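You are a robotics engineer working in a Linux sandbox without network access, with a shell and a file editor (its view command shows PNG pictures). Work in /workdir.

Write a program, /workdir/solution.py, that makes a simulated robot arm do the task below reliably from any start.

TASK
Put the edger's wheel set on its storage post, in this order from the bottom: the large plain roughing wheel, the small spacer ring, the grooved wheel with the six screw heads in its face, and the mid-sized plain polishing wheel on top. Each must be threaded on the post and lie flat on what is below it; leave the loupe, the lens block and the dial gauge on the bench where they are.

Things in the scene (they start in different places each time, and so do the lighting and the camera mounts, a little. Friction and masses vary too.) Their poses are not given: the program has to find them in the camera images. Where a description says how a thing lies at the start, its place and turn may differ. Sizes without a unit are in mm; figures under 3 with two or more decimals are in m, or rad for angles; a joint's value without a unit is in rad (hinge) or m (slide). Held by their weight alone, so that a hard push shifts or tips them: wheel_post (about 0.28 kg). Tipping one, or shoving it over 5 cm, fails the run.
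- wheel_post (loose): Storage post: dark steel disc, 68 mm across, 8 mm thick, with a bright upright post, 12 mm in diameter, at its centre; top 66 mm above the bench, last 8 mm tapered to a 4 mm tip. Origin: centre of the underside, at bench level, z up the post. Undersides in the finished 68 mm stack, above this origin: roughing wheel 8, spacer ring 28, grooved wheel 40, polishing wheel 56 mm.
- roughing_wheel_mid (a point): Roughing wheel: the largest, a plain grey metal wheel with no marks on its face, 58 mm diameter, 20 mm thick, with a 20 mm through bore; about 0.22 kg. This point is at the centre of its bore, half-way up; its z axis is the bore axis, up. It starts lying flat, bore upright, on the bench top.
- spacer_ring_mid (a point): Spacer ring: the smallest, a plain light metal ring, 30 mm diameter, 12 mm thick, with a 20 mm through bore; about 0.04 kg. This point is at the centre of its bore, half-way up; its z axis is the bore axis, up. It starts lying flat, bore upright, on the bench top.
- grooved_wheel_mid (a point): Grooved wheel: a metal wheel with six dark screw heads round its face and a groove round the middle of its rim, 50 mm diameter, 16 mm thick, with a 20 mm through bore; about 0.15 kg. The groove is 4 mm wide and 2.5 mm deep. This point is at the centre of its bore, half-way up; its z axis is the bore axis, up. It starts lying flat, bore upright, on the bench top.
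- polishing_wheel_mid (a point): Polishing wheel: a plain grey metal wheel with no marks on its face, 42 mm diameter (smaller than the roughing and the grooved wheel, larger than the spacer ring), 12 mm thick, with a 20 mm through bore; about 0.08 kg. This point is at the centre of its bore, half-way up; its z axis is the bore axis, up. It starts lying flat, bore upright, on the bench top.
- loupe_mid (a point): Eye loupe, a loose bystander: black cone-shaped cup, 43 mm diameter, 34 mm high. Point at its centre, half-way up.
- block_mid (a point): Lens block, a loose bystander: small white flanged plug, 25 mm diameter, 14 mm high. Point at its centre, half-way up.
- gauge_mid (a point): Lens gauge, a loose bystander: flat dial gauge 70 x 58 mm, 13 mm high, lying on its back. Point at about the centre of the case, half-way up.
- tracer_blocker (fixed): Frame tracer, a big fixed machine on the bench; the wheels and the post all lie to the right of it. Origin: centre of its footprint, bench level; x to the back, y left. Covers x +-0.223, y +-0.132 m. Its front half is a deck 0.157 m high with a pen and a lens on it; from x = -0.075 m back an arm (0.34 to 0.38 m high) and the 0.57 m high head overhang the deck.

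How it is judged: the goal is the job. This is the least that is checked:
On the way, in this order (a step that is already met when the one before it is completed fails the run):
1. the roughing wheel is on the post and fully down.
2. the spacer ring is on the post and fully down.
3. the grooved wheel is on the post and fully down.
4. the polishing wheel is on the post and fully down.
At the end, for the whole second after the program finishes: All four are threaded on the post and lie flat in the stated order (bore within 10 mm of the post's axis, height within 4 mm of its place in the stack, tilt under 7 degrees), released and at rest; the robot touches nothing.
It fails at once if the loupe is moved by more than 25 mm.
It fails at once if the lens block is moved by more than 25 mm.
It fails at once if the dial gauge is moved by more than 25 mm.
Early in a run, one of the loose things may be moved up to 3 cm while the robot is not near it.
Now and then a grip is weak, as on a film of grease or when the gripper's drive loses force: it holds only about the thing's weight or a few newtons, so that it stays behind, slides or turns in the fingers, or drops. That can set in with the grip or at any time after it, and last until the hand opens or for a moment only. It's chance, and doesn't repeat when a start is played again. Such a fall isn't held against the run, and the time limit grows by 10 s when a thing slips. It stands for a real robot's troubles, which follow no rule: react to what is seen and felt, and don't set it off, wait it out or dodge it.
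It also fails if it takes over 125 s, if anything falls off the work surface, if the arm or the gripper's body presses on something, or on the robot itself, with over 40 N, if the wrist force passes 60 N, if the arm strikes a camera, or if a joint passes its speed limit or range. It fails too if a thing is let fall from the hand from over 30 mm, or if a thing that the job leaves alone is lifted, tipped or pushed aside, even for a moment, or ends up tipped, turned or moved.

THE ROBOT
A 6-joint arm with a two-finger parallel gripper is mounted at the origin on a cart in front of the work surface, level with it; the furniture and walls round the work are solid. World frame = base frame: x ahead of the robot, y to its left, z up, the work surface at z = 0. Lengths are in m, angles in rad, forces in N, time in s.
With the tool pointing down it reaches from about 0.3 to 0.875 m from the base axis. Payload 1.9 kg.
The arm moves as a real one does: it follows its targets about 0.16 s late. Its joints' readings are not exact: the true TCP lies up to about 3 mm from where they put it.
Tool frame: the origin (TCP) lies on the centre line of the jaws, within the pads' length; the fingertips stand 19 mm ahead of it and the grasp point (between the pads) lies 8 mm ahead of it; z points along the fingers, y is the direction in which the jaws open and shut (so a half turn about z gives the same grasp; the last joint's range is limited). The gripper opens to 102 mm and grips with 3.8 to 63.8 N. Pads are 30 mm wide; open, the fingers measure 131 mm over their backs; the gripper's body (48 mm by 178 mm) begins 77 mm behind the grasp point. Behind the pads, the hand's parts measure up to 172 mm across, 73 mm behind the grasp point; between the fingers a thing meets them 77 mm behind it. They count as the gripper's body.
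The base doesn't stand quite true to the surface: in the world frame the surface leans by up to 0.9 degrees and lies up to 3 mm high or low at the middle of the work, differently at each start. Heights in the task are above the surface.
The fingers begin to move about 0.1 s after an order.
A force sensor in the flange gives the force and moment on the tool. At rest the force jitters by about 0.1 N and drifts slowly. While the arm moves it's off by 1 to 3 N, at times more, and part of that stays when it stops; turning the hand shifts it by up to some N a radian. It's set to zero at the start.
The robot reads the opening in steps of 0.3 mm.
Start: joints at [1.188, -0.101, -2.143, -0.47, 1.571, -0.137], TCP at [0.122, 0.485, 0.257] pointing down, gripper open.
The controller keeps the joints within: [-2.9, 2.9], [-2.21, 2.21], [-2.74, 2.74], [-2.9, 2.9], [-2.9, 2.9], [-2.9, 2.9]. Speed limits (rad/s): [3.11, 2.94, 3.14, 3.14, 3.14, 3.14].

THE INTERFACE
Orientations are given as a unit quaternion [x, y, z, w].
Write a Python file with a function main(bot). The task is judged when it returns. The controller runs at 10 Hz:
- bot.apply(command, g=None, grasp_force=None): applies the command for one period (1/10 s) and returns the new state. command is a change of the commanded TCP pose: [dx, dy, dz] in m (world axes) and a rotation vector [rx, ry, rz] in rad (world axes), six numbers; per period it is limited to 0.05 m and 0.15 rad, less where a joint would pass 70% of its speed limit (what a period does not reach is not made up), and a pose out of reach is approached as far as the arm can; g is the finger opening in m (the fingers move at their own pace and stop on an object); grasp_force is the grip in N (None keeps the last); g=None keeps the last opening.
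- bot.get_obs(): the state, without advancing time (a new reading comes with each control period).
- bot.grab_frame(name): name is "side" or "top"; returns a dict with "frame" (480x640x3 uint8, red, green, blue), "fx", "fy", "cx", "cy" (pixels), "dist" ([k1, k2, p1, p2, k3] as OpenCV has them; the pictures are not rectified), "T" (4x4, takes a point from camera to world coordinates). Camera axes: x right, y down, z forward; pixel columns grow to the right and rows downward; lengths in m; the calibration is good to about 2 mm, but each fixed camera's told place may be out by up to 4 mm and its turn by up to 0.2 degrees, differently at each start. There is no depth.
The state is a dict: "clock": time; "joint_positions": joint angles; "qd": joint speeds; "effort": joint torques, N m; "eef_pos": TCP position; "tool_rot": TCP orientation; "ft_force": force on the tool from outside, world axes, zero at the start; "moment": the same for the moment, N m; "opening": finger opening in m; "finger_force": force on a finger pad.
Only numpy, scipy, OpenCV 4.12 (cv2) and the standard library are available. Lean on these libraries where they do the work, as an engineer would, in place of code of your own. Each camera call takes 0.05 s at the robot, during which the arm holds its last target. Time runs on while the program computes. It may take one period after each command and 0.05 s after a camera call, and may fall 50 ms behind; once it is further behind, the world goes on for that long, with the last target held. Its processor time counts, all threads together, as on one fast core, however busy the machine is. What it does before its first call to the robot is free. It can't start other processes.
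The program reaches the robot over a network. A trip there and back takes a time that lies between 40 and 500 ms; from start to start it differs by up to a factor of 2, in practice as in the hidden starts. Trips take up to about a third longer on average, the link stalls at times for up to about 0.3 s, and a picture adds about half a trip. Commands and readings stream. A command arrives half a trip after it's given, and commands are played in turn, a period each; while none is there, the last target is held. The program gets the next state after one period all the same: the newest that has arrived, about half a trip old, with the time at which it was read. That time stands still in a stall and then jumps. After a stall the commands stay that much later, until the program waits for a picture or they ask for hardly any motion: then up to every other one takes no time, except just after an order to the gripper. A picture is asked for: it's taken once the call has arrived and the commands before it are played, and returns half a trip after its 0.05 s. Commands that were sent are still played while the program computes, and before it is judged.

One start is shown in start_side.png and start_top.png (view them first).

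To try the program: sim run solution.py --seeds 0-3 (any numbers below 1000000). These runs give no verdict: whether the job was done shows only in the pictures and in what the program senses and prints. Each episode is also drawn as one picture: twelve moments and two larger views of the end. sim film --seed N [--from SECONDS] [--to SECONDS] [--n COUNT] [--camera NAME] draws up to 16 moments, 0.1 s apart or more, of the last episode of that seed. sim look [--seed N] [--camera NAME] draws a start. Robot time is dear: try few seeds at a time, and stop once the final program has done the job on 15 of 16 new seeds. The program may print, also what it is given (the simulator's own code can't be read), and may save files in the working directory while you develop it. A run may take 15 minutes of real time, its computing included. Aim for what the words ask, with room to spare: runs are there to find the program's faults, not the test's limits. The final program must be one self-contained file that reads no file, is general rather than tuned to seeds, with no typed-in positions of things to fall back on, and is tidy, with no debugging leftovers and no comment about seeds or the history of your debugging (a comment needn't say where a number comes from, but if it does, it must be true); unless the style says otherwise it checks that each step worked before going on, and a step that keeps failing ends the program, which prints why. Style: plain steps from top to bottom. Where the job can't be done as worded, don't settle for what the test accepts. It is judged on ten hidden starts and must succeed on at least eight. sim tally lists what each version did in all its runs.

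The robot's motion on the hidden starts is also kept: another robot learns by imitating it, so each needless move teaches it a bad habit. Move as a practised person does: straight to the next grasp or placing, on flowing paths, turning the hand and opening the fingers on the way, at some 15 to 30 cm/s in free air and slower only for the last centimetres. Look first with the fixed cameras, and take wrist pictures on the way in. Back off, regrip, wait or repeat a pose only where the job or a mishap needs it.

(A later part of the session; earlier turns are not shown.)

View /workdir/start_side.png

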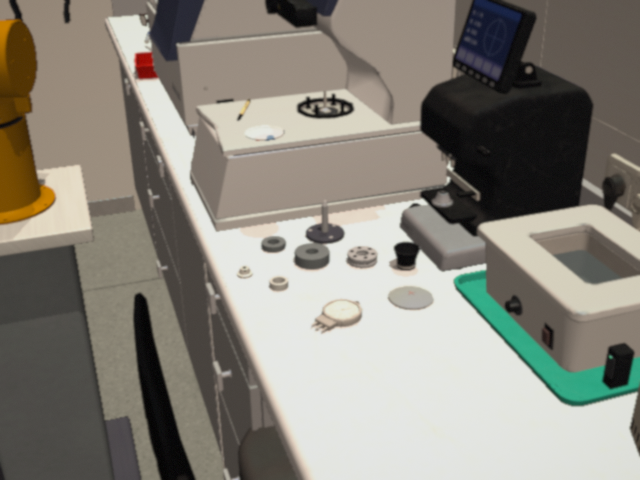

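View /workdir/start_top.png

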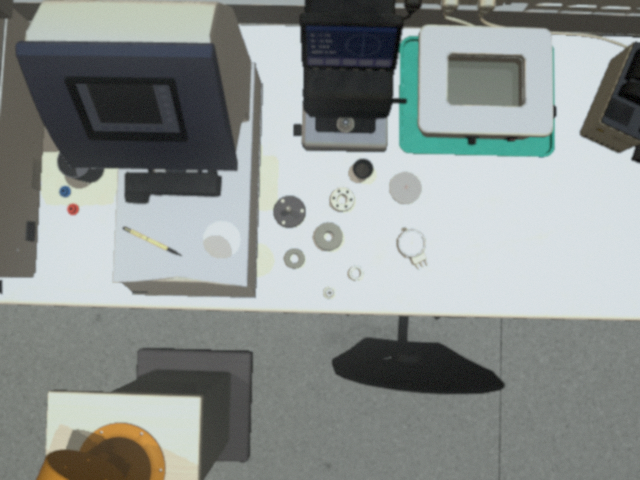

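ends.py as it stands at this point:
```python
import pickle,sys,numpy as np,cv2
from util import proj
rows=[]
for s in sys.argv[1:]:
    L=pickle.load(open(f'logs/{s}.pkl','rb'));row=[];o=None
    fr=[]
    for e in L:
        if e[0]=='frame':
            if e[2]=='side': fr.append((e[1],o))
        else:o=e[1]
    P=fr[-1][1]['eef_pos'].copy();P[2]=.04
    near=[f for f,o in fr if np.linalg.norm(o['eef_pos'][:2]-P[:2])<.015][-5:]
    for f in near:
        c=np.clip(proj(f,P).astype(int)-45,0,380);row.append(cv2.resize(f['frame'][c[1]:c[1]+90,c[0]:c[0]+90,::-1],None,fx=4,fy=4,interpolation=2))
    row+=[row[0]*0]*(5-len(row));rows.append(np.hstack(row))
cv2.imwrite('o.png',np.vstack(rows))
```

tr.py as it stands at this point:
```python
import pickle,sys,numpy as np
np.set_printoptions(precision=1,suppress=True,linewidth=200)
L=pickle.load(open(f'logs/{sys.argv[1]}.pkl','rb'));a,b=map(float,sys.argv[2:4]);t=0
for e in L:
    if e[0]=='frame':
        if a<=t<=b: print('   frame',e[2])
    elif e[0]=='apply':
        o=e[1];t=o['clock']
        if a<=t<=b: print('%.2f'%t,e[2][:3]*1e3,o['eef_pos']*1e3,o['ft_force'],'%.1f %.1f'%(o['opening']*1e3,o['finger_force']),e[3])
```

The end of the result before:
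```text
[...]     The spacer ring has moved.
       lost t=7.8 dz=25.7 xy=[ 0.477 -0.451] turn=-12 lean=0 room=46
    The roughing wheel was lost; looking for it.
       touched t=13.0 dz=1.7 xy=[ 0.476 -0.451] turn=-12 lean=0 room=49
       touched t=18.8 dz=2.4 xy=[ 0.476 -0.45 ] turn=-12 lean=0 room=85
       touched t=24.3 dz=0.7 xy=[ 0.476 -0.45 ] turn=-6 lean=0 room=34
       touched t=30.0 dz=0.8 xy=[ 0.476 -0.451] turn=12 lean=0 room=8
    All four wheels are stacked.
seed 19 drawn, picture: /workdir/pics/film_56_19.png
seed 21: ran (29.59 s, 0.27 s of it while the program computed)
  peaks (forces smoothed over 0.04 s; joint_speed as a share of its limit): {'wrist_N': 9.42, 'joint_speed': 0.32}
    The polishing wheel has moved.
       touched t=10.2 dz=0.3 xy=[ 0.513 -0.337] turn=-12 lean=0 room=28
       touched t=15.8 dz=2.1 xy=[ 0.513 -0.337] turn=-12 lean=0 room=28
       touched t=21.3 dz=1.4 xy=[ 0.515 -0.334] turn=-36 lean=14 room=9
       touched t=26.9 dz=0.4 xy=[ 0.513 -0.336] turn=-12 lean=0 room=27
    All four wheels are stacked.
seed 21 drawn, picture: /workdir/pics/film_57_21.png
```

```bash
cd /workdir; python3 ends.py 2 19 21; python3 tr.py 19 6.5 8.5; python3 - <<'E'
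import pickle,numpy as np
for s in (2,19,21):
    L=[e for e in pickle.load(open(f'logs/{s}.pkl','rb')) if e[0]=='apply'];E=np.array([e[1]['effort'] for e in L]);F=np.array([e[1]['ft_force'] for e in L])
    print(s,'max effort jump',abs(np.diff(E,axis=0)).max(0).round(1),'max lateral force jump',abs(np.diff(F,axis=0)).max(0).round(1))
E
```

View /workdir/o.png

View /workdir/pics/film_55_2.png

```text
6.53 [ 0.   0.  -1.6] [ 414.4 -349.4   30.1] [-1.2 -0.4  0.5] 74.1 0.0 0.07400000000000001
6.63 [ 0.   0.  -0.5] [ 414.6 -349.6   26.8] [-0.2 -1.5 -0.1] 74.1 0.0 0.07400000000000001
6.74 [0. 0. 0.] [ 414.7 -349.8   25. ] [-0.5 -0.9 -0.3] 74.1 0.0 None
6.83 [0. 0. 0.] [ 414.8 -349.9   24.5] [-0.5 -0.7  0.1] 74.1 0.0 0.046
   frame top
   frame side
7.17 [0. 0. 0.] [ 414.8 -350.1   24.4] [-1.3 -0.2  2.8] 57.8 15.0 0.046
7.28 [-0.   0.   2.3] [ 414.8 -350.1   24.2] [-0.5 -1.   1.3] 56.6 15.0 None
7.38 [0.  0.  6.1] [ 414.7 -350.    24.3] [-0.3 -1.2 -1.5] 56.6 15.0 None
7.48 [0.  0.  9.9] [ 414.5 -349.7   26.3] [-0.5 -1.7 -2.3] 56.3 15.0 None
7.58 [ 0.7 -1.1 13.5] [ 414.4 -349.6   32.7] [-0.7 -1.6 -3.2] 56.3 15.0 None
7.68 [ 3.7 -5.9 15. ] [ 415.  -350.3   43.6] [-0.8 -1.5 -2.1] 48.9 0.0 None
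7.78 [0. 0. 0.] [ 416.1 -352.2   56.8] [-2.1 -1.4 -1.8] 46.3 0.0 0.07400000000000001
7.88 [0. 0. 0.] [ 419.1 -356.5   69.1] [-0.4 -1.5  0.4] 52.6 0.0 0.07400000000000001
7.97 [0. 0. 0.] [ 419.7 -357.6   72.5] [-1.  -1.6 -0.8] 70.6 0.0 None
8.08 [0. 0. 0.] [ 418.8 -356.6   70.5] [-1.5 -1.4 -0.7] 73.8 0.0 None
   frame top
   frame side
8.37 [-0.6  0.5 -1.5] [ 418.7 -356.6   70. ] [-1.  -1.1 -1.1] 74.1 0.0 0.07400000000000001
2 max effort jump [ 9.  19.7  6.9  1.9  0.5  0.4] max lateral force jump [1.6 2.5 6. ]
19 max effort jump [49.5 25.3  7.8  1.9  0.4  0.4] max lateral force jump [2.5 2.5 7.7]
21 max effort jump [ 9.1 16.2  4.9  1.8  0.2  0.4] max lateral force jump [2.2 3.4 7.7]
```

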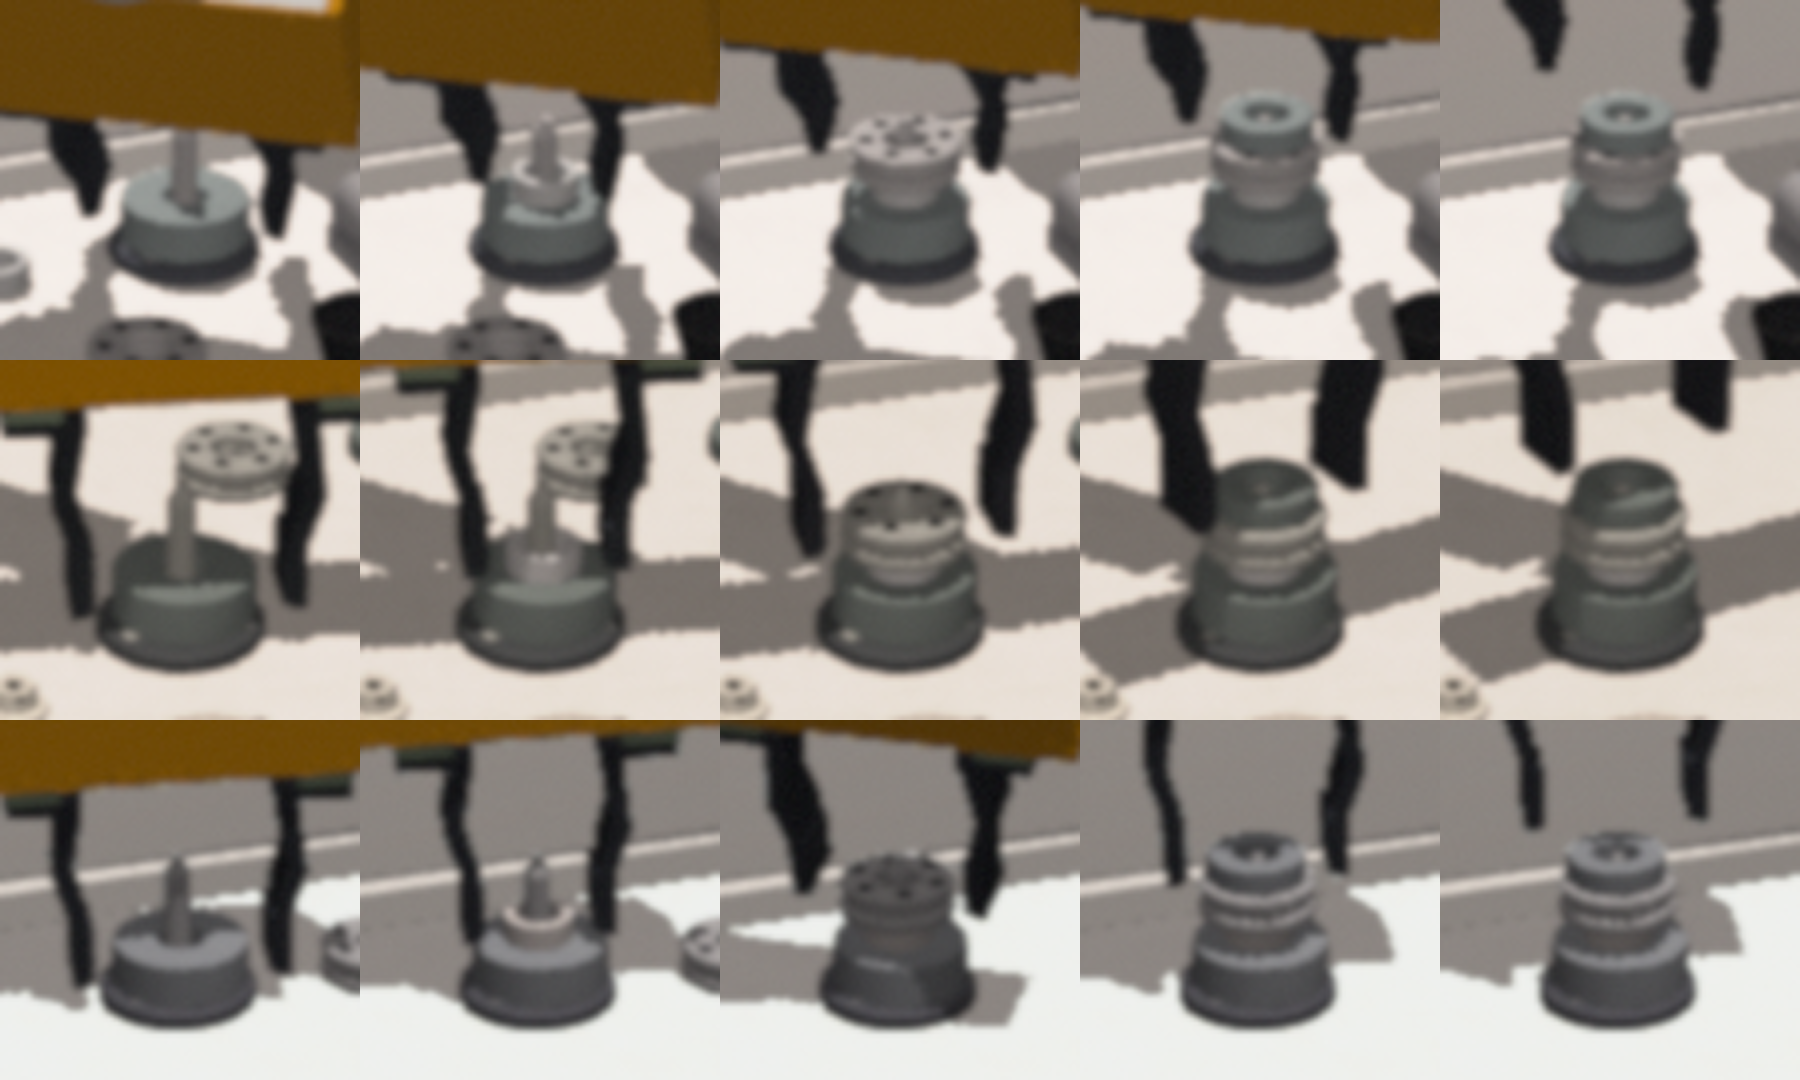

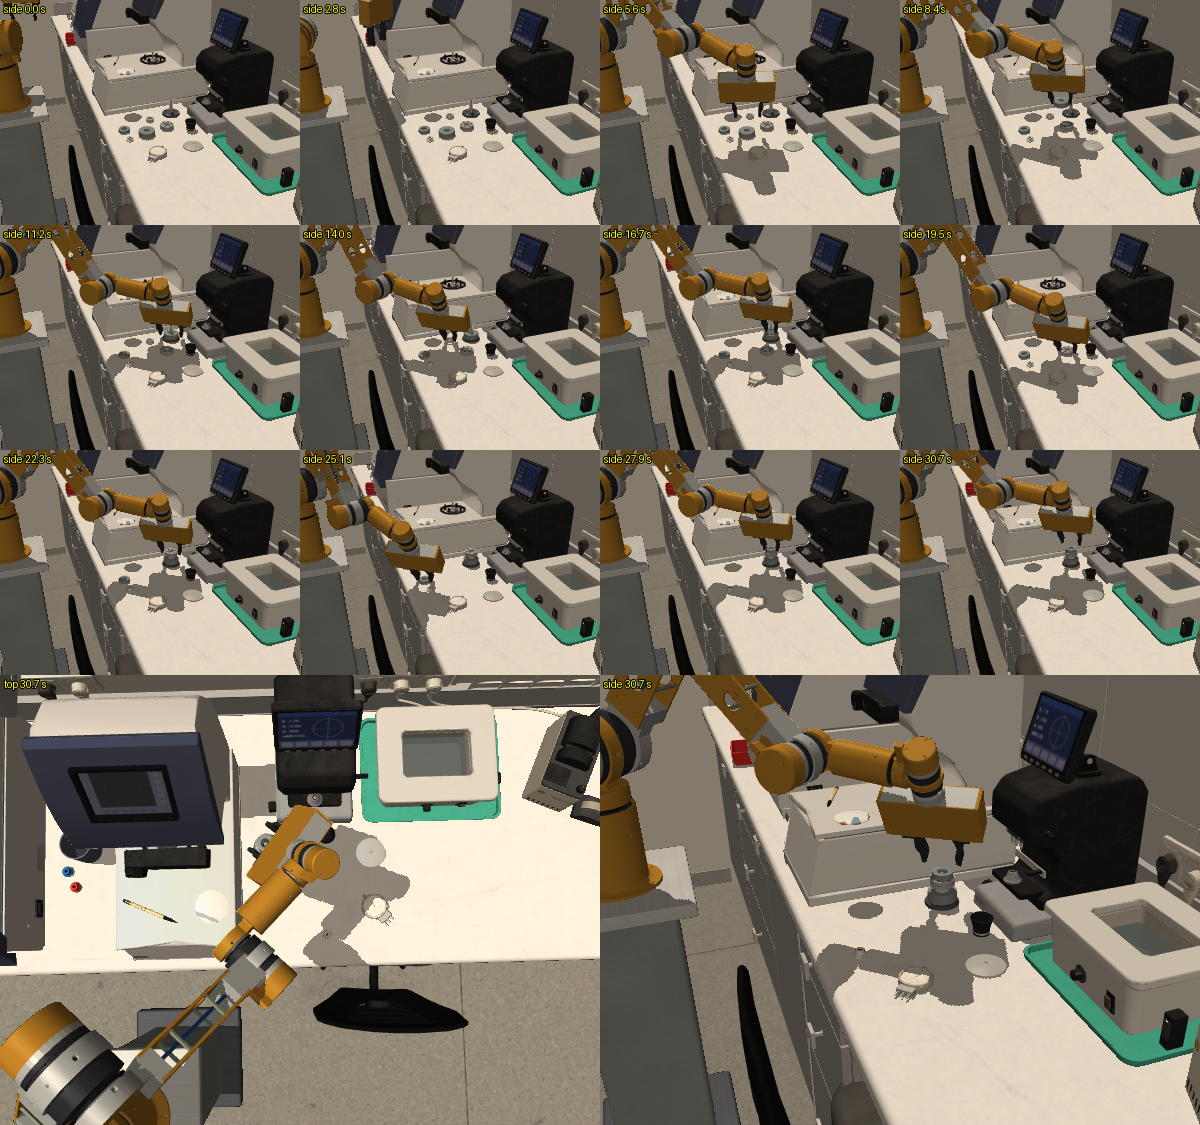

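```bash
cd /workdir; python3 - <<'E'
import pickle,numpy as np
np.set_printoptions(precision=1,suppress=True,linewidth=200)
L=[e for e in pickle.load(open(f'logs/19.pkl','rb')) if e[0]=='apply'];E=np.array([e[1]['effort'] for e in L]);i=abs(np.diff(E[:,0])).argmax()
for e in L[i-5:i+6]: print('%.2f'%e[1]['clock'],e[2][:3]*1e3,e[1]['eef_pos']*1e3,e[1]['effort'],e[1]['qd'][:1].round(2),e[1]['ft_force'])
E
cat solution.py
```

```text
2.23 [ 11.2 -24.7  -0.4] [254.2 216.3 256.5] [-5.8  8.9 19.3 -3.6 -0.2  0.2] [-0.8] [-0.   0.  -0.3]
2.32 [  9.7 -25.4  -0.9] [265.  193.9 256.2] [-5.3  7.7 19.  -3.6 -0.2  0.1] [-0.8] [ 0.9 -0.9 -0.2]
2.42 [  8.2 -26.1  -1.4] [276.1 169.  255.6] [-5.2  5.2 18.7 -3.6 -0.2  0.1] [-0.9] [-0.5 -1.1 -0.9]
2.44 [  6.7 -26.8  -1.8] [278.6 162.7 255.4] [-5.3  5.1 18.7 -3.6 -0.2  0.2] [-0.9] [-0.1 -0.8 -1.3]
2.44 [  5.6 -27.3  -2.2] [278.6 162.7 255.4] [-5.3  5.1 18.7 -3.6 -0.2  0.2] [-0.9] [-0.1 -0.8 -1.3]
2.72 [  5.6 -27.3  -2.2] [299.6  96.  251.9] [23.2  9.6 19.7 -3.7  0.1  0.2] [-0.5] [ 1.8 -2.3 -1.4]
2.83 [  5.6 -27.3  -2.2] [302.9  80.7 250.6] [-26.3   6.   18.3  -4.5   0.    0.2] [-0.6] [ 1.   0.2 -0.3]
2.92 [  5.6 -27.3  -2.2] [306.9  60.5 248.7] [-13.7  17.8  19.6  -5.5   0.    0.2] [-0.8] [ 0.8 -0.5 -1.7]
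3.02 [  5.6 -27.3  -2.2] [312.8  33.9 247.3] [-3.8 24.  19.5 -5.4  0.   0.2] [-0.9] [ 1.6 -1.6 -0.3]
3.12 [  5.6 -27.3  -2.2] [318.7   4.2 244.9] [-1.2 22.5 22.9 -5.3 -0.   0.2] [-0.8] [ 0.4 -0.5  1.1]
3.22 [  5.6 -27.3  -2.2] [323.3 -20.8 242. ] [-0.9 19.9 24.  -5.5 -0.1  0.2] [-0.8] [-0.6  1.4  0.4]
"""Stack the edger's wheel set on its storage post.

The things are found by fitting their outlines to the edges in both fixed cameras. The hand's
orange body, seen whenever the arm is at rest, ties the cameras to the arm. Each wheel is gripped
by its rim, threaded on the post and lowered until it is felt to sit. Lengths are in m.
"""
import itertools
from collections import namedtuple

import cv2
import numpy as np
from scipy.ndimage import maximum_filter, uniform_filter1d
from scipy.optimize import least_squares
from scipy.spatial.transform import Rotation

cv2.setNumThreads(1)

# Round things, the plainest to see first: radius at the top and at the foot, height, radius of the bore.
Shape = namedtuple("Shape", "radius foot height bore")
SHAPES = {
    "post": Shape(0.034, 0.034, 0.008, 0),  # its disc
    "roughing wheel": Shape(0.029, 0.029, 0.020, 0.010),
    "grooved wheel": Shape(0.025, 0.025, 0.016, 0.010),
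    "polishing wheel": Shape(0.021, 0.021, 0.012, 0.010),
    "loupe": Shape(0.0215, 0.014, 0.034, 0),
    "dial gauge": Shape(0.028, 0.028, 0.012, 0),  # its dial
    "spacer ring": Shape(0.015, 0.015, 0.012, 0.010),
    "lens block": Shape(0.0125, 0.0125, 0.003, 0),  # its flange
}
# Weights of the top and the side camera for the things that they show less clearly.
TRUST = {"spacer ring": (0.2, 0.8), "loupe": (0.6, 0.6), "dial gauge": (0.4, 0.4), "lens block": (0.5, 0.5)}
SCREW_CIRCLE = 0.0175
# The stack from the bottom, with the height of each underside above the bench.
SEATS = {"roughing wheel": 0.008, "spacer ring": 0.028, "grooved wheel": 0.040, "polishing wheel": 0.056}
POST_RADIUS, POST_TOP = 0.006, 0.066

# The fixed cell: the free part of the bench, and boxes (low corner, high corner) round the machines.
BENCH = np.array([[0.325, -0.66], [0.665, -0.27]])
MACHINES = np.array([
    [[0.358, -0.267, 0.000], [0.81, 0.000, 0.158]],  # tracer: deck
    [[0.670, -0.260, 0.000], [0.81, 0.000, 0.570]],  # tracer: column
    [[0.512, -0.249, 0.342], [0.81, 0.000, 0.380]],  # tracer: arm
    [[0.554, -0.271, 0.365], [0.81, 0.000, 0.570]],  # tracer: head
    [[0.662, -0.526, 0.000], [0.90, -0.354, 0.045]],  # lensmeter: foot
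    [[0.688, -0.354, 0.000], [0.73, -0.333, 0.045]],  # lensmeter: knob
    [[0.680, -0.520, 0.000], [0.90, -0.374, 0.270]],  # lensmeter: head, its corner rounded off
    [[0.689, -0.520, 0.000], [0.90, -0.363, 0.270]],
])
# Fingertip positions that lead round the front of the tracer, and one clear of both cameras' view.
SWING = np.array([[0.29, 0.14, 0.235], [0.38, -0.30, 0.200]])
LOOKOUT = np.array([0.25, -0.40, 0.13])

# The hand. A pose is (x, y, z of the fingertips, turn of the jaw axis from x, lean about that axis).
TIP_AHEAD = 0.019
BODY_HALF, BODY_BACK = (0.023, 0.0875), (0.0967, 0.1897)  # the orange box; depths behind the tips
WRIST_BACK, ARM_OFFSET = 0.241, 0.068
JAW_ROOM = 0.008  # between each open pad and the rim
GRIP_FORCE = 15.0
FIRM = 0.85 * GRIP_FORCE
LANDING_FORCE, BUMP_FORCE = 1.8, 5.0  # felt while creeping; felt at speed
CLEAR_HEIGHT, LOW_HEIGHT = 0.079, 0.048  # above the post; above everything else
POST_BERTH = 0.07  # within this distance of the post the hand keeps above it

PERIOD = 0.1
FAST, BRISK, SLOW, CREEP = 0.28, 0.12, 0.04, 0.007  # m/s
TURN_RATE = 1.1
ATTEMPTS = 4
FOUND = 0.85  # a score over both cameras that clutter and shadows stay under
UP = np.array([0.0, 0.0, 1.0])


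class Failure(Exception):
    """A step that cannot be made to work."""


# ------------------------------------------------------------------ the hand's geometry

def tool_axes(poses):
    """Rotation matrices of the tool for poses."""
    poses = np.asarray(poses)
    angles = np.stack([poses[..., 3] - np.pi / 2, poses[..., 4], np.full(poses.shape[:-1], np.pi)], -1)
    return Rotation.from_euler("ZYX", angles).as_matrix()


def box_points(*ranges):
    return np.array(list(itertools.product(*ranges)))


def finger_points(opening, length):
    """Points on each finger's last stretch, from the fingertips' centre in tool axes."""
    gap = opening / 2
    return [box_points((-0.015, 0, 0.015), (side * gap, side * (gap + 0.0145)), (0, -length)) for side in (1, -1)]


BODY_POINTS = np.vstack([box_points((-0.024, 0.024), np.linspace(-0.089, 0.089, 11), (-0.088, -0.14, -0.19)),
                         box_points((-0.008, 0.008), (-0.089, 0.089), (-0.088, -0.14, -0.19))])


def wrist_balls(poses):
    """Centres of balls of radius 0.034 that fill the wrist and the link behind it."""
    down = tool_axes(poses)[:, :, 2]
    wrist = poses[:, :3] - WRIST_BACK * down
    heading = np.arctan2(wrist[:, 1], wrist[:, 0]) - np.arcsin(ARM_OFFSET / np.hypot(*wrist[:, :2].T))
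    link = np.cross(down, np.c_[-np.sin(heading), np.cos(heading), 0 * heading])
    link /= np.linalg.norm(link, axis=1, keepdims=True)
    back, rise = np.array([(b, 0) for b in np.arange(0, 0.23, 0.015)] +
                          [(0, -0.03), (0, 0.02), (0, 0.04), (0.025, 0.035), (0.21, 0.015)]).T
    return wrist[:, None] - back[:, None] * link[:, None] - rise[:, None] * down[:, None]


def carried(poses, points):
    """World positions of points on the hand, for each pose."""
    return poses[:, None, :3] + points @ tool_axes(poses).transpose(0, 2, 1)


def machine_room(poses, machines):
    """Least distance from the hand and wrist to the machines, for each pose."""
    def distance(points):
        points = points.astype(np.float32)
        squares = [sum(np.maximum(np.maximum(low[i] - points[..., i], points[..., i] - high[i]), 0) ** 2
                       for i in range(3)).min(axis=1) for low, high in machines.astype(np.float32)]
        return np.sqrt(np.min(squares, axis=0))

    hand = np.vstack([BODY_POINTS, *finger_points(0.074, 0.03)])
    return np.minimum(distance(carried(poses, hand)), distance(wrist_balls(poses)) - 0.034)


def finger_room(poses, opening, obstacles):
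    """Least distance from the open fingers to upright cylinders (x, y, top, radius), for each pose."""
    points = carried(poses, np.vstack(finger_points(opening, 0.03)))[:, :, None]
    beside = np.linalg.norm(points[..., :2] - obstacles[:, :2], axis=-1) - obstacles[:, 3]
    return np.maximum(beside, points[..., 2] - obstacles[:, 2]).min(axis=(1, 2))


# ------------------------------------------------------------------ seeing

def edge_field(image, floor):
    """Gradient of an image, scaled by the local contrast so that shade matters little."""
    gx, gy = (cv2.Scharr(image, cv2.CV_32F, *order, scale=1 / 32) for order in ((1, 0), (0, 1)))
    contrast = cv2.sqrt(cv2.GaussianBlur(gx * gx + gy * gy, (0, 0), 2.5) + floor ** 2)
    return cv2.merge([gx / contrast, gy / contrast])


def square(half_x, half_y, step):
    """A grid of offsets about zero."""
    xs, ys = (step * np.arange(-round(half / step), round(half / step) + 1) for half in (half_x, half_y))
    return np.stack(np.meshgrid(xs, ys, indexing="ij"), -1).reshape(-1, 2)


def peak(candidates, scores):
    """The centre of the highest hump of scores, and its height."""
    weights = np.maximum(scores - 0.85 * scores.max(), 0) + 1e-12
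    return weights @ candidates / weights.sum(), float(scores.max())


class Camera:
    """A fixed camera with its latest picture. `shift`, in pixels, makes up for its mounting error."""

    def __init__(self, name):
        self.name, self.overhead = name, name == "top"
        self.shift, self.hand_shifts = np.zeros(2), []

    def load(self, shot):
        self.rgb = shot["frame"].astype(np.float32)
        self.focal, self.centre = np.array([shot["fx"], shot["fy"]]), np.array([shot["cx"], shot["cy"]])
        self.dist = shot["dist"]
        self.axes, self.origin = shot["T"][:3, :3], shot["T"][:3, 3]
        grey = cv2.cvtColor(self.rgb, cv2.COLOR_RGB2GRAY)
        self.shade = cv2.log(np.maximum(2.5 * grey - 1.5 * cv2.GaussianBlur(grey, (0, 0), 1.0), 0) + 20)
        self.edges = edge_field(self.shade, 0.012)

    def project(self, points):
        local = (points - self.origin) @ self.axes
        xy = local[..., :2] / local[..., 2:]
        r2 = xy[..., :1] ** 2 + xy[..., 1:] ** 2
        k1, k2, _, _, k3 = self.dist
        return xy * (1 + r2 * (k1 + r2 * (k2 + r2 * k3))) * self.focal + self.centre + self.shift

    def normals(self, points, tangents):
        """Normals in the picture, to the right of edges that run along the tangents."""
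        step = self.project(points + 1e-4 * tangents) - self.project(points)
        return step[:, ::-1] * [-1, 1] / np.linalg.norm(step, axis=1, keepdims=True)

    def outline(self, name, place):
        """A thing's visible edges: points from its foot, and normals in the picture towards the side
        that is usually the brighter."""
        shape = SHAPES[name]
        towards = np.arctan2(*(self.origin - place)[1::-1])
        points, tangents = [], []

        def arc(radius, z, start, count, outwards=1):
            a = towards + start + np.pi * (np.arange(count) + 0.5) / count
            points.extend(np.c_[radius * np.cos(a), radius * np.sin(a), np.full(count, z)])
            tangents.extend(outwards * np.c_[-np.sin(a), np.cos(a), np.zeros(count)])

        def flanks(radius, heights):
            across = np.array([-np.sin(towards), np.cos(towards), 0])
            for side, z in itertools.product((1, -1), heights):
                points.append(side * radius * across + z * UP)
                tangents.append(side * UP)

        near, far = -np.pi / 2, np.pi / 2
        arc(shape.radius, shape.height, far, 10)
        if self.overhead:
            arc(shape.radius, shape.height if name == "loupe" else 0, near, 10)
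        else:
            arc(shape.foot, 0, near, 12)
            if shape.bore:
                arc(shape.radius, shape.height, near, 8, -1)
                arc(shape.bore, shape.height, near, 8)
                arc(shape.bore, shape.height, far, 8)
                flanks(shape.radius, [shape.height / 2])
            elif name == "post":
                flanks(POST_RADIUS, np.linspace(0.028, 0.054, 5))
            elif name == "loupe":
                flanks(0.017, [0.016, 0.018])
        if name == "dial gauge":
            arc(0.024, shape.height, near, 10, -1)
            arc(0.024, shape.height, far, 10, -1)
        if name == "lens block":  # the dark hole in its top
            arc(0.0027, 0.014, near, 6)
            arc(0.0027, 0.014, far, 6)
        points = np.array(points)
        return points, self.normals(place + points, np.array(tangents)).astype(np.float32)

    def sample(self, field, places, points):
        """A field's values at the same points round each place."""
        local = ((places - self.origin) @ self.axes).astype(np.float32)
        spread = (points @ self.axes).astype(np.float32)
        pixels, depth = self.project(places).astype(np.float32), local[:, 2:]
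        u, v = (pixels[:, [i]] + float(self.focal[i]) / depth * (spread[:, i] - local[:, [i]] / depth * spread[:, 2])
                for i in (0, 1))
        return cv2.remap(field, u, v, cv2.INTER_LINEAR)

    def match(self, name, places, on_bench=True):
        """How well the picture fits the thing with its foot at each place: about 1 if it is there.
        Off the bench there is no telling which side of an edge is the brighter."""
        points, normals = self.outline(name, places.mean(axis=0))
        gradient = self.sample(self.edges, places, points)
        across = gradient[..., 0] * normals[:, 0] + gradient[..., 1] * normals[:, 1]
        along = gradient[..., 0] * normals[:, 1] - gradient[..., 1] * normals[:, 0]
        across = np.maximum(across, 0.15 * across) if on_bench else np.abs(across) - 0.6 * np.abs(along)
        score = (across - 0.4 * np.abs(along)).mean(axis=1)
        if name == "grooved wheel":  # six dark screw heads: a sixfold ripple round the face
            a = np.arange(24) * np.pi / 12
            ring = self.sample(self.shade, places, np.c_[SCREW_CIRCLE * np.cos(a), SCREW_CIRCLE * np.sin(a),
                                                         np.full(24, SHAPES[name].height)])
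            ripple = np.hypot((ring[:, 0::4] - ring[:, 2::4]).mean(axis=1), (ring[:, 1::4] - ring[:, 3::4]).mean(axis=1))
            score = 0.6 * score + 0.3 * ripple / (ring.std(axis=1) + 0.05)
        return 0.6 * score if self.overhead and on_bench and name == "spacer ring" else score

    def pinpoint(self, name, place, reach=0.004):
        """The best fit for a thing close to a place and level with it, and its score."""
        offsets = square(reach, reach if self.overhead else 2 * reach, reach / 8)
        places = place + np.pad(offsets, ((0, 0), (0, 1)))
        return peak(places, self.match(name, places))

    def register_hand(self, pose):
        """Shift the projection so that the hand's orange body is where the picture has it."""
        axes = tool_axes(pose)
        eye = (self.origin - pose[:3]) @ axes
        low, high = np.array([-BODY_HALF[0], -BODY_HALF[1], -BODY_BACK[1]]), np.array([*BODY_HALF, -BODY_BACK[0]])
        faces = [(axis, bound) for axis in range(3) for bound, seen in
                 ((low, eye[axis] < low[axis]), (high, eye[axis] > high[axis])) if seen]
        # Rims of the faces in view, orange inside (shared rims cancel), and of the white lid, orange outside.
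        rims = [(axis, bound, low, high, 1 if bound is high else -1) for axis, bound in faces]
        rims.append((2, low, low + [0.001, 0.004, 0], high - [0.001, 0.004, 0], 1))
        points, tangents = [], []
        for axis, bound, lo, hi, sense in rims:
            i, j = (axis + 1) % 3, (axis + 2) % 3
            corners = np.tile(bound, (5, 1))
            corners[:, i], corners[:, j] = [lo[i], hi[i], hi[i], lo[i], lo[i]], [lo[j], lo[j], hi[j], hi[j], lo[j]]
            for a, b in zip(corners, corners[1:]):
                for point in np.linspace(a, b, int(np.linalg.norm(b - a) / 0.006))[1:-1]:
< truncated lines 286-479 >
...in but]
        if "dial gauge" in self.marks and "dial gauge" not in but:
            gauge = self.places["dial gauge"]
            cylinders.append((*gauge[:2] + self.gauge_tail, gauge[2] + 0.013, 0.018))
        return np.array(cylinders).reshape(-1, 4)


# ------------------------------------------------------------------ moving

def flowing_path(start, legs):
    """One pose per period along legs (pose, speed), with the corners rounded and the speed ramped."""
    poses = np.array([start] + [pose for pose, _ in legs])
    steps = np.diff(poses, axis=0)
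    durations = np.maximum(np.linalg.norm(steps[:, :3], axis=1) / [speed for _, speed in legs],
                           np.linalg.norm(steps[:, 3:], axis=1) / TURN_RATE)
    times = np.r_[0, np.cumsum(durations + 1e-6)]
    fine, blend = PERIOD / 5, 0.4
    clock = np.arange(-blend / 2, times[-1] + blend / 2 + PERIOD, fine)
    path = np.stack([np.interp(clock, times, column) for column in poses.T], -1)
    return uniform_filter1d(path, round(blend / fine) + 1, axis=0, mode="nearest")[5::5]


def at_height(pose, z):
    return np.r_[pose[:2], z, pose[3:]]


def crossing(scene, start, before, after, overhang=0.0):
    """A path through the legs `before` and `after`. Between them it keeps a safe height, also for what
    hangs below the fingertips, and runs straight if it can. Otherwise it bows away from the machines
    and turns the hand only once it is in the open."""
    a, b = before[-1][0], after[0][0]
    routes = [[a, b]]
    for size, slant in itertools.product((0.02, 0.04, 0.07), (1.0, 0.3)):
        bow = np.array([-size, -size * slant, 0, 0, 0])
        out, back = (np.r_[(a + share * (b - a))[:3], end[3:]] + bow for share, end in ((0.25, a), (0.75, b)))
        routes += [[a, (out + back) / 2, b], [a, out, back, b]]
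    machines = scene.machines()
    ends = np.array([start] + [pose for pose, _ in before + after])
    wanted = min(0.008, machine_room(ends, machines).min() - 0.002)
    options = []
    for route in routes:
        via = np.vstack([np.linspace(p, q, 10)[1:] for p, q in zip(route, route[1:])])[:-1]
        via[:, 2] = np.maximum(via[:, 2], scene.safe_height(via[:, :2]) + overhang)
        speeds = np.where(np.linalg.norm(via[:, :2] - b[:2], axis=1) < 0.04, after[0][1], FAST)
        path = flowing_path(start, before + list(zip(via, speeds)) + after)
        options.append((machine_room(path, machines).min(), path))
        if options[-1][0] > wanted:
            break
    room, path = max(options, key=lambda option: option[0])
    if room <= 0:
        raise Failure("there is no clear way past the machines")
    return path


class Arm:
    """Keeps the commanded pose and the latest state."""

    def __init__(self, bot):
        self.bot, self.state = bot, bot.get_obs()
        self.rotation, self.tcp = Rotation.from_quat(self.state["tool_rot"]), np.array(self.state["eef_pos"])
        axes = self.rotation.as_matrix()
        turn = np.arctan2(axes[1, 0], axes[0, 0]) + np.pi / 2
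        self.pose = np.r_[self.tcp + TIP_AHEAD * axes[:, 2], turn, 0]
        self.forces = [self.state["ft_force"][2]]

    def step(self, pose, opening=None):
        axes = tool_axes(pose)
        rotation, tcp = Rotation.from_matrix(axes), pose[:3] - TIP_AHEAD * axes[:, 2]
        command = np.r_[tcp - self.tcp, (rotation * self.rotation.inv()).as_rotvec()]
        self.state = self.bot.apply(command, opening, GRIP_FORCE)
        self.pose, self.rotation, self.tcp = np.array(pose), rotation, tcp
        self.forces.append(self.state["ft_force"][2])

    def move(self, *legs, opening=None):
        for pose in flowing_path(self.pose, legs):
            self.step(pose, opening)

    def settle(self, tolerance=0.002):
        for _ in range(10):
            if np.linalg.norm(self.state["eef_pos"] - self.tcp) < tolerance:
                return
            self.step(self.pose)

    def work_fingers(self, opening):
        """Order an opening, and stay until the fingers have reached it or closed on something."""
        closing, pinched = opening < self.state["opening"], 0
        for _ in range(10):
            self.step(self.pose, opening)
            force = self.state["finger_force"]
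            pinched += force > 0.2
            if abs(self.state["opening"] - opening) < 0.003 or closing and (force > FIRM or pinched > 1):
                return

    def tip_height(self):
        return self.state["eef_pos"][2] + self.pose[2] - self.tcp[2]

    def pressing(self):
        """How much harder the hand is pushed up than a moment ago."""
        return self.forces[-1] - np.median(self.forces[-9:])

    def stop_pressing(self):
        self.step(at_height(self.pose, self.tip_height() + 0.0005))

    def has_lost(self, name):
        return self.state["opening"] < 2 * SHAPES[name].radius - 0.004 and self.state["finger_force"] < 0.5

    def holds(self, name):
        return abs(self.state["opening"] - 2 * SHAPES[name].radius) < 0.004


# ------------------------------------------------------------------ the job

def jaw_opening(name):
    return 2 * (SHAPES[name].radius + JAW_ROOM)


def choose_grip(scene, name, turn_now):
    """Poses to pick the wheel up and to seat it. They keep the hand clear of everything while turning
    it little; it leans, alike in both, only where it would otherwise meet a machine."""
    turns, leans = np.radians(np.arange(-90, 91, 6)), np.radians([0, -8, 8, 14, 20, 26, 32])
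    lean, turn = (a.ravel() for a in np.meshgrid(leans, turns, indexing="ij"))
    # From the wheel's underside to the fingertips. A leaning pad takes the rim nearer its low corner.
    aside = 0.015 * np.sin(lean)
    rise = 0.001 + SHAPES[name].height / 4 + 0.014 * np.abs(np.sin(lean))
    offset = np.c_[-aside * np.sin(turn), aside * np.cos(turn), rise]
    machines, sites = scene.machines(), []
    for foot, obstacles in ((scene.places[name], scene.obstacles(name)),
                            (scene.seat(name), scene.obstacles(name, "post"))):
        low = np.c_[foot + offset, turn, lean]
        high = low.copy()
        high[:, 2] = scene.safe_height(foot[:2]) + rise
        room = np.minimum(machine_room(low, machines), machine_room(high, machines))
        gap = finger_room(low, jaw_opening(name), obstacles)
        cost = 400 * (np.maximum(0.011 - room, 0) + np.maximum(0.008 - gap, 0))
        cost += 100 * ((room <= 0) | (gap <= -0.004)) + 0.3 * np.abs(turn + 0.2) + 2 * np.abs(lean)
        sites.append((low.reshape(len(leans), -1, 5), cost.reshape(len(leans), -1)))
    (picks, pick_cost), (puts, put_cost) = sites
    cost = ((pick_cost + 0.4 * np.abs(turns - turn_now))[:, :, None] + put_cost[:, None, :] +
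            0.6 * np.abs(turns[:, None] - turns))
    k, i, j = np.unravel_index(cost.argmin(), cost.shape)
    if cost[k, i, j] > 100:
        raise Failure(f"there is no room for the hand to move the {name}")
    return picks[k, i], puts[k, j]


def look(arm, scene, held=None):
    """With the arm at rest: take pictures and bring the scene up to date."""
    scene.take_pictures(arm.pose, arm.state["opening"])
    scene.follow_up(skip=held)


def swing_in(arm, scene, name):
    """Swing round the tracer to above the first wheel, and register the cameras to the hand there."""
    pick, _ = choose_grip(scene, name, -0.2)
    stops = at_height(pick, scene.plane[0] + CLEAR_HEIGHT) - np.outer(np.arange(0, 0.08, 0.01), [1, 0.6, 0, 0, 0])
    above = stops[np.argmax(np.minimum(machine_room(stops, scene.machines()), 0.015))]
    legs = [(np.r_[SWING[0], (arm.pose[3] + above[3]) / 2, 0], FAST), (np.r_[SWING[1], above[3:]], FAST)]
    for pose in crossing(scene, arm.pose, legs, [(above, FAST)]):
        arm.step(pose, jaw_opening(name))
    arm.settle()
    look(arm, scene)
    if not all(camera.hand_shifts for camera in scene.cameras):
        raise Failure("the cameras do not show the hand where it should be")


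def reach(arm, scene, name, pick):
    """Rise clear, cross to the wheel and lower the open fingers round it. False if they hit something."""
    down = [(at_height(pick, pick[2] + 0.028), 0.2), (at_height(pick, pick[2] + 0.006), 0.08), (pick, SLOW)]
    if np.linalg.norm(pick[:2] - arm.pose[:2]) < 0.015 and arm.pose[2] > pick[2] + 0.035:
        clear, path = arm.pose, flowing_path(arm.pose, [(at_height(pick, pick[2] + 0.033), BRISK)] + down)
    else:
        clear = at_height(arm.pose, max(arm.pose[2], scene.safe_height(arm.pose[:2]) + 0.003))
        above = at_height(pick, max(scene.safe_height(pick[:2]), pick[2] + 0.033))
        path = crossing(scene, arm.pose, [(clear, 0.2)], [(above, FAST)] + down)
    risen = False
    for pose in path:
        risen = risen or pose[2] > clear[2] - 0.02
        arm.step(pose, jaw_opening(name) if risen else None)
        if risen and pose[2] < pick[2] + 0.03 and arm.pressing() > BUMP_FORCE:
            arm.stop_pressing()
            return False
    return True


def grip(arm, scene, name):
    """Close on the wheel, looking the bench over while the fingers move. True if it is held."""
    closed = 2 * SHAPES[name].radius - 0.012
    arm.step(arm.pose)
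    arm.step(arm.pose, closed)
    look(arm, scene, held=name)
    for attempt in range(ATTEMPTS):
        if attempt:
            print(f"The grip on the {name} is weak; gripping again.")
            arm.work_fingers(jaw_opening(name))
        arm.work_fingers(closed)
        if not arm.holds(name):
            return False
        if arm.state["finger_force"] > FIRM:
            return True
    return False


def lower(arm, name, path, guard_height):
    """Follow a path with the wheel, then creep on down. Returns "touched", "untouched" or "lost"."""
    creep = [at_height(path[-1], path[-1][2] - min(CREEP * PERIOD * i, 0.006)) for i in range(1, 12)]
    for i, pose in enumerate([*path, *creep]):
        arm.step(pose)
        if arm.has_lost(name):  # keep the fingers from coming down on it
            arm.step(at_height(pose, max(pose[2], arm.tip_height())), jaw_opening(name))
            return "lost"
        descending = np.linalg.norm(pose[:2] - path[-1][:2]) < 0.001 and pose[2] < guard_height
        if descending and arm.pressing() > (LANDING_FORCE if i > len(path) else BUMP_FORCE):
            arm.stop_pressing()
            return "touched"
    return "untouched"


def thread(arm, scene, name, pick, put):
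    """Carry the wheel over the post and lower it. Returns "threaded" once the post is through its
    bore and it is down, else what went wrong."""
    rise = put[2] - scene.seat(name)[2]
    base = scene.places["post"][2] + rise  # the fingertips' height with the wheel at bench level
    lifted, over = (at_height(pose, scene.safe_height(pose[:2]) + rise) for pose in (pick, put))
    entered, last = at_height(put, base + POST_TOP - 0.006), at_height(put, put[2] + 0.0025)
    path = crossing(scene, arm.pose, [(lifted, 0.16)], [(over, 0.16), (entered, SLOW), (last, 0.07)], rise)
    outcome = lower(arm, name, path, over[2] - 0.006)

    too_high = min(base + POST_TOP - 0.004, put[2] + 0.018)
    if outcome == "touched" and arm.tip_height() > too_high:  # it may only have brushed the taper
        outcome = lower(arm, name, flowing_path(arm.pose, [(last, SLOW / 2)]), over[2])
    if outcome == "lost":  # once the post is in the bore, it can only slide down to its place
        centred = np.linalg.norm(arm.pose[:2] - put[:2]) < 0.001
        return "threaded" if centred and arm.tip_height() < base + POST_TOP - 0.008 else "lost"
    if outcome == "untouched":
        return "not felt to land"
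    return "blocked" if arm.tip_height() > too_high else "threaded"


def put_back(arm, scene, name, pick):
    """Set a wheel that will not go on back in its old place, to be gripped afresh."""
    rise = pick[2] - scene.places[name][2]
    lifted, above = (at_height(pose, scene.safe_height(pose[:2]) + rise) for pose in (arm.pose, pick))
    legs = [(above, BRISK), (at_height(pick, pick[2] + 0.018), BRISK), (at_height(pick, pick[2] + 0.0025), SLOW / 2)]
    lower(arm, name, crossing(scene, arm.pose, [(lifted, BRISK)], legs, rise), above[2] - 0.01)


def release(arm, name):
    arm.step(arm.pose, jaw_opening(name))
    arm.step(arm.pose)
    arm.settle()


def find_again(arm, scene, name):
    """Move out of the cameras' view and look for the wheel. True if it sits in its place on the post."""
    clear = at_height(arm.pose, max(arm.pose[2], scene.safe_height(arm.pose[:2]) + 0.003))
    for pose in crossing(scene, arm.pose, [(clear, BRISK)], [(np.r_[LOOKOUT, arm.pose[3:]], FAST)]):
        arm.step(pose)
    arm.settle(0.005)
    scene.marks.pop(name)
    for _ in range(ATTEMPTS):
        scene.take_pictures()
        scene.follow_up()
        (score, place), perch = scene.search(name), 0.0
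        if scene.seated_score(name) > max(score, FOUND) + 0.15:
            return True
        if score < 2 * FOUND:
            for height in (0.004, 0.008, 0.012, 0.016, 0.020):
                perched = scene.search(name, height)
                if perched[0] > score + (0.15 if perch == 0 else 0):
                    (score, place), perch = perched, height
        if score > FOUND:
            scene.mark(name, place, perch)
            scene.triangulate()
            return False
    raise Failure(f"the {name} is neither on the post nor lying where it can be picked up")


def stack(arm, scene, name):
    """Put one wheel on the post, trying again after a mishap."""
    if not {name, "post"} <= scene.confirmed:
        print(f"The {name} or the post is hidden or gone; looking for it.")
        find_again(arm, scene, name)
    for _ in range(ATTEMPTS):
        pick, put = choose_grip(scene, name, arm.pose[3])
        outcome = "missed"
        put[:3] -= scene.seat(name)
        if reach(arm, scene, name, pick) and grip(arm, scene, name):
            put[:3] += scene.seat(name)  # the post as last seen
            outcome = thread(arm, scene, name, pick, put)
        if outcome == "blocked":
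            put_back(arm, scene, name, pick)
        release(arm, name)
        look(arm, scene, held=name)
        if outcome == "threaded":
            break
        print(f"The {name} was {outcome}; looking for it.")
        if outcome == "lost" and scene.is_still_there(name):
            continue
        if find_again(arm, scene, name):
            break
    else:
        raise Failure(f"the {name} did not go on the post in {ATTEMPTS} tries")
    scene.marks.pop(name, None)
    scene.stacked.append(name)
    print(f"The {name} is on the post.")


def main(bot):
    arm, scene = Arm(bot), Scene(bot)
    try:
        scene.take_pictures()
        scene.survey()
        swing_in(arm, scene, next(iter(SEATS)))
        for name in SEATS:
            stack(arm, scene, name)
        arm.move((at_height(arm.pose, arm.pose[2] + 0.025), BRISK))
        print("All four wheels are stacked.")
    except Failure as failure:
        print(f"Stopped: {failure}.")
```

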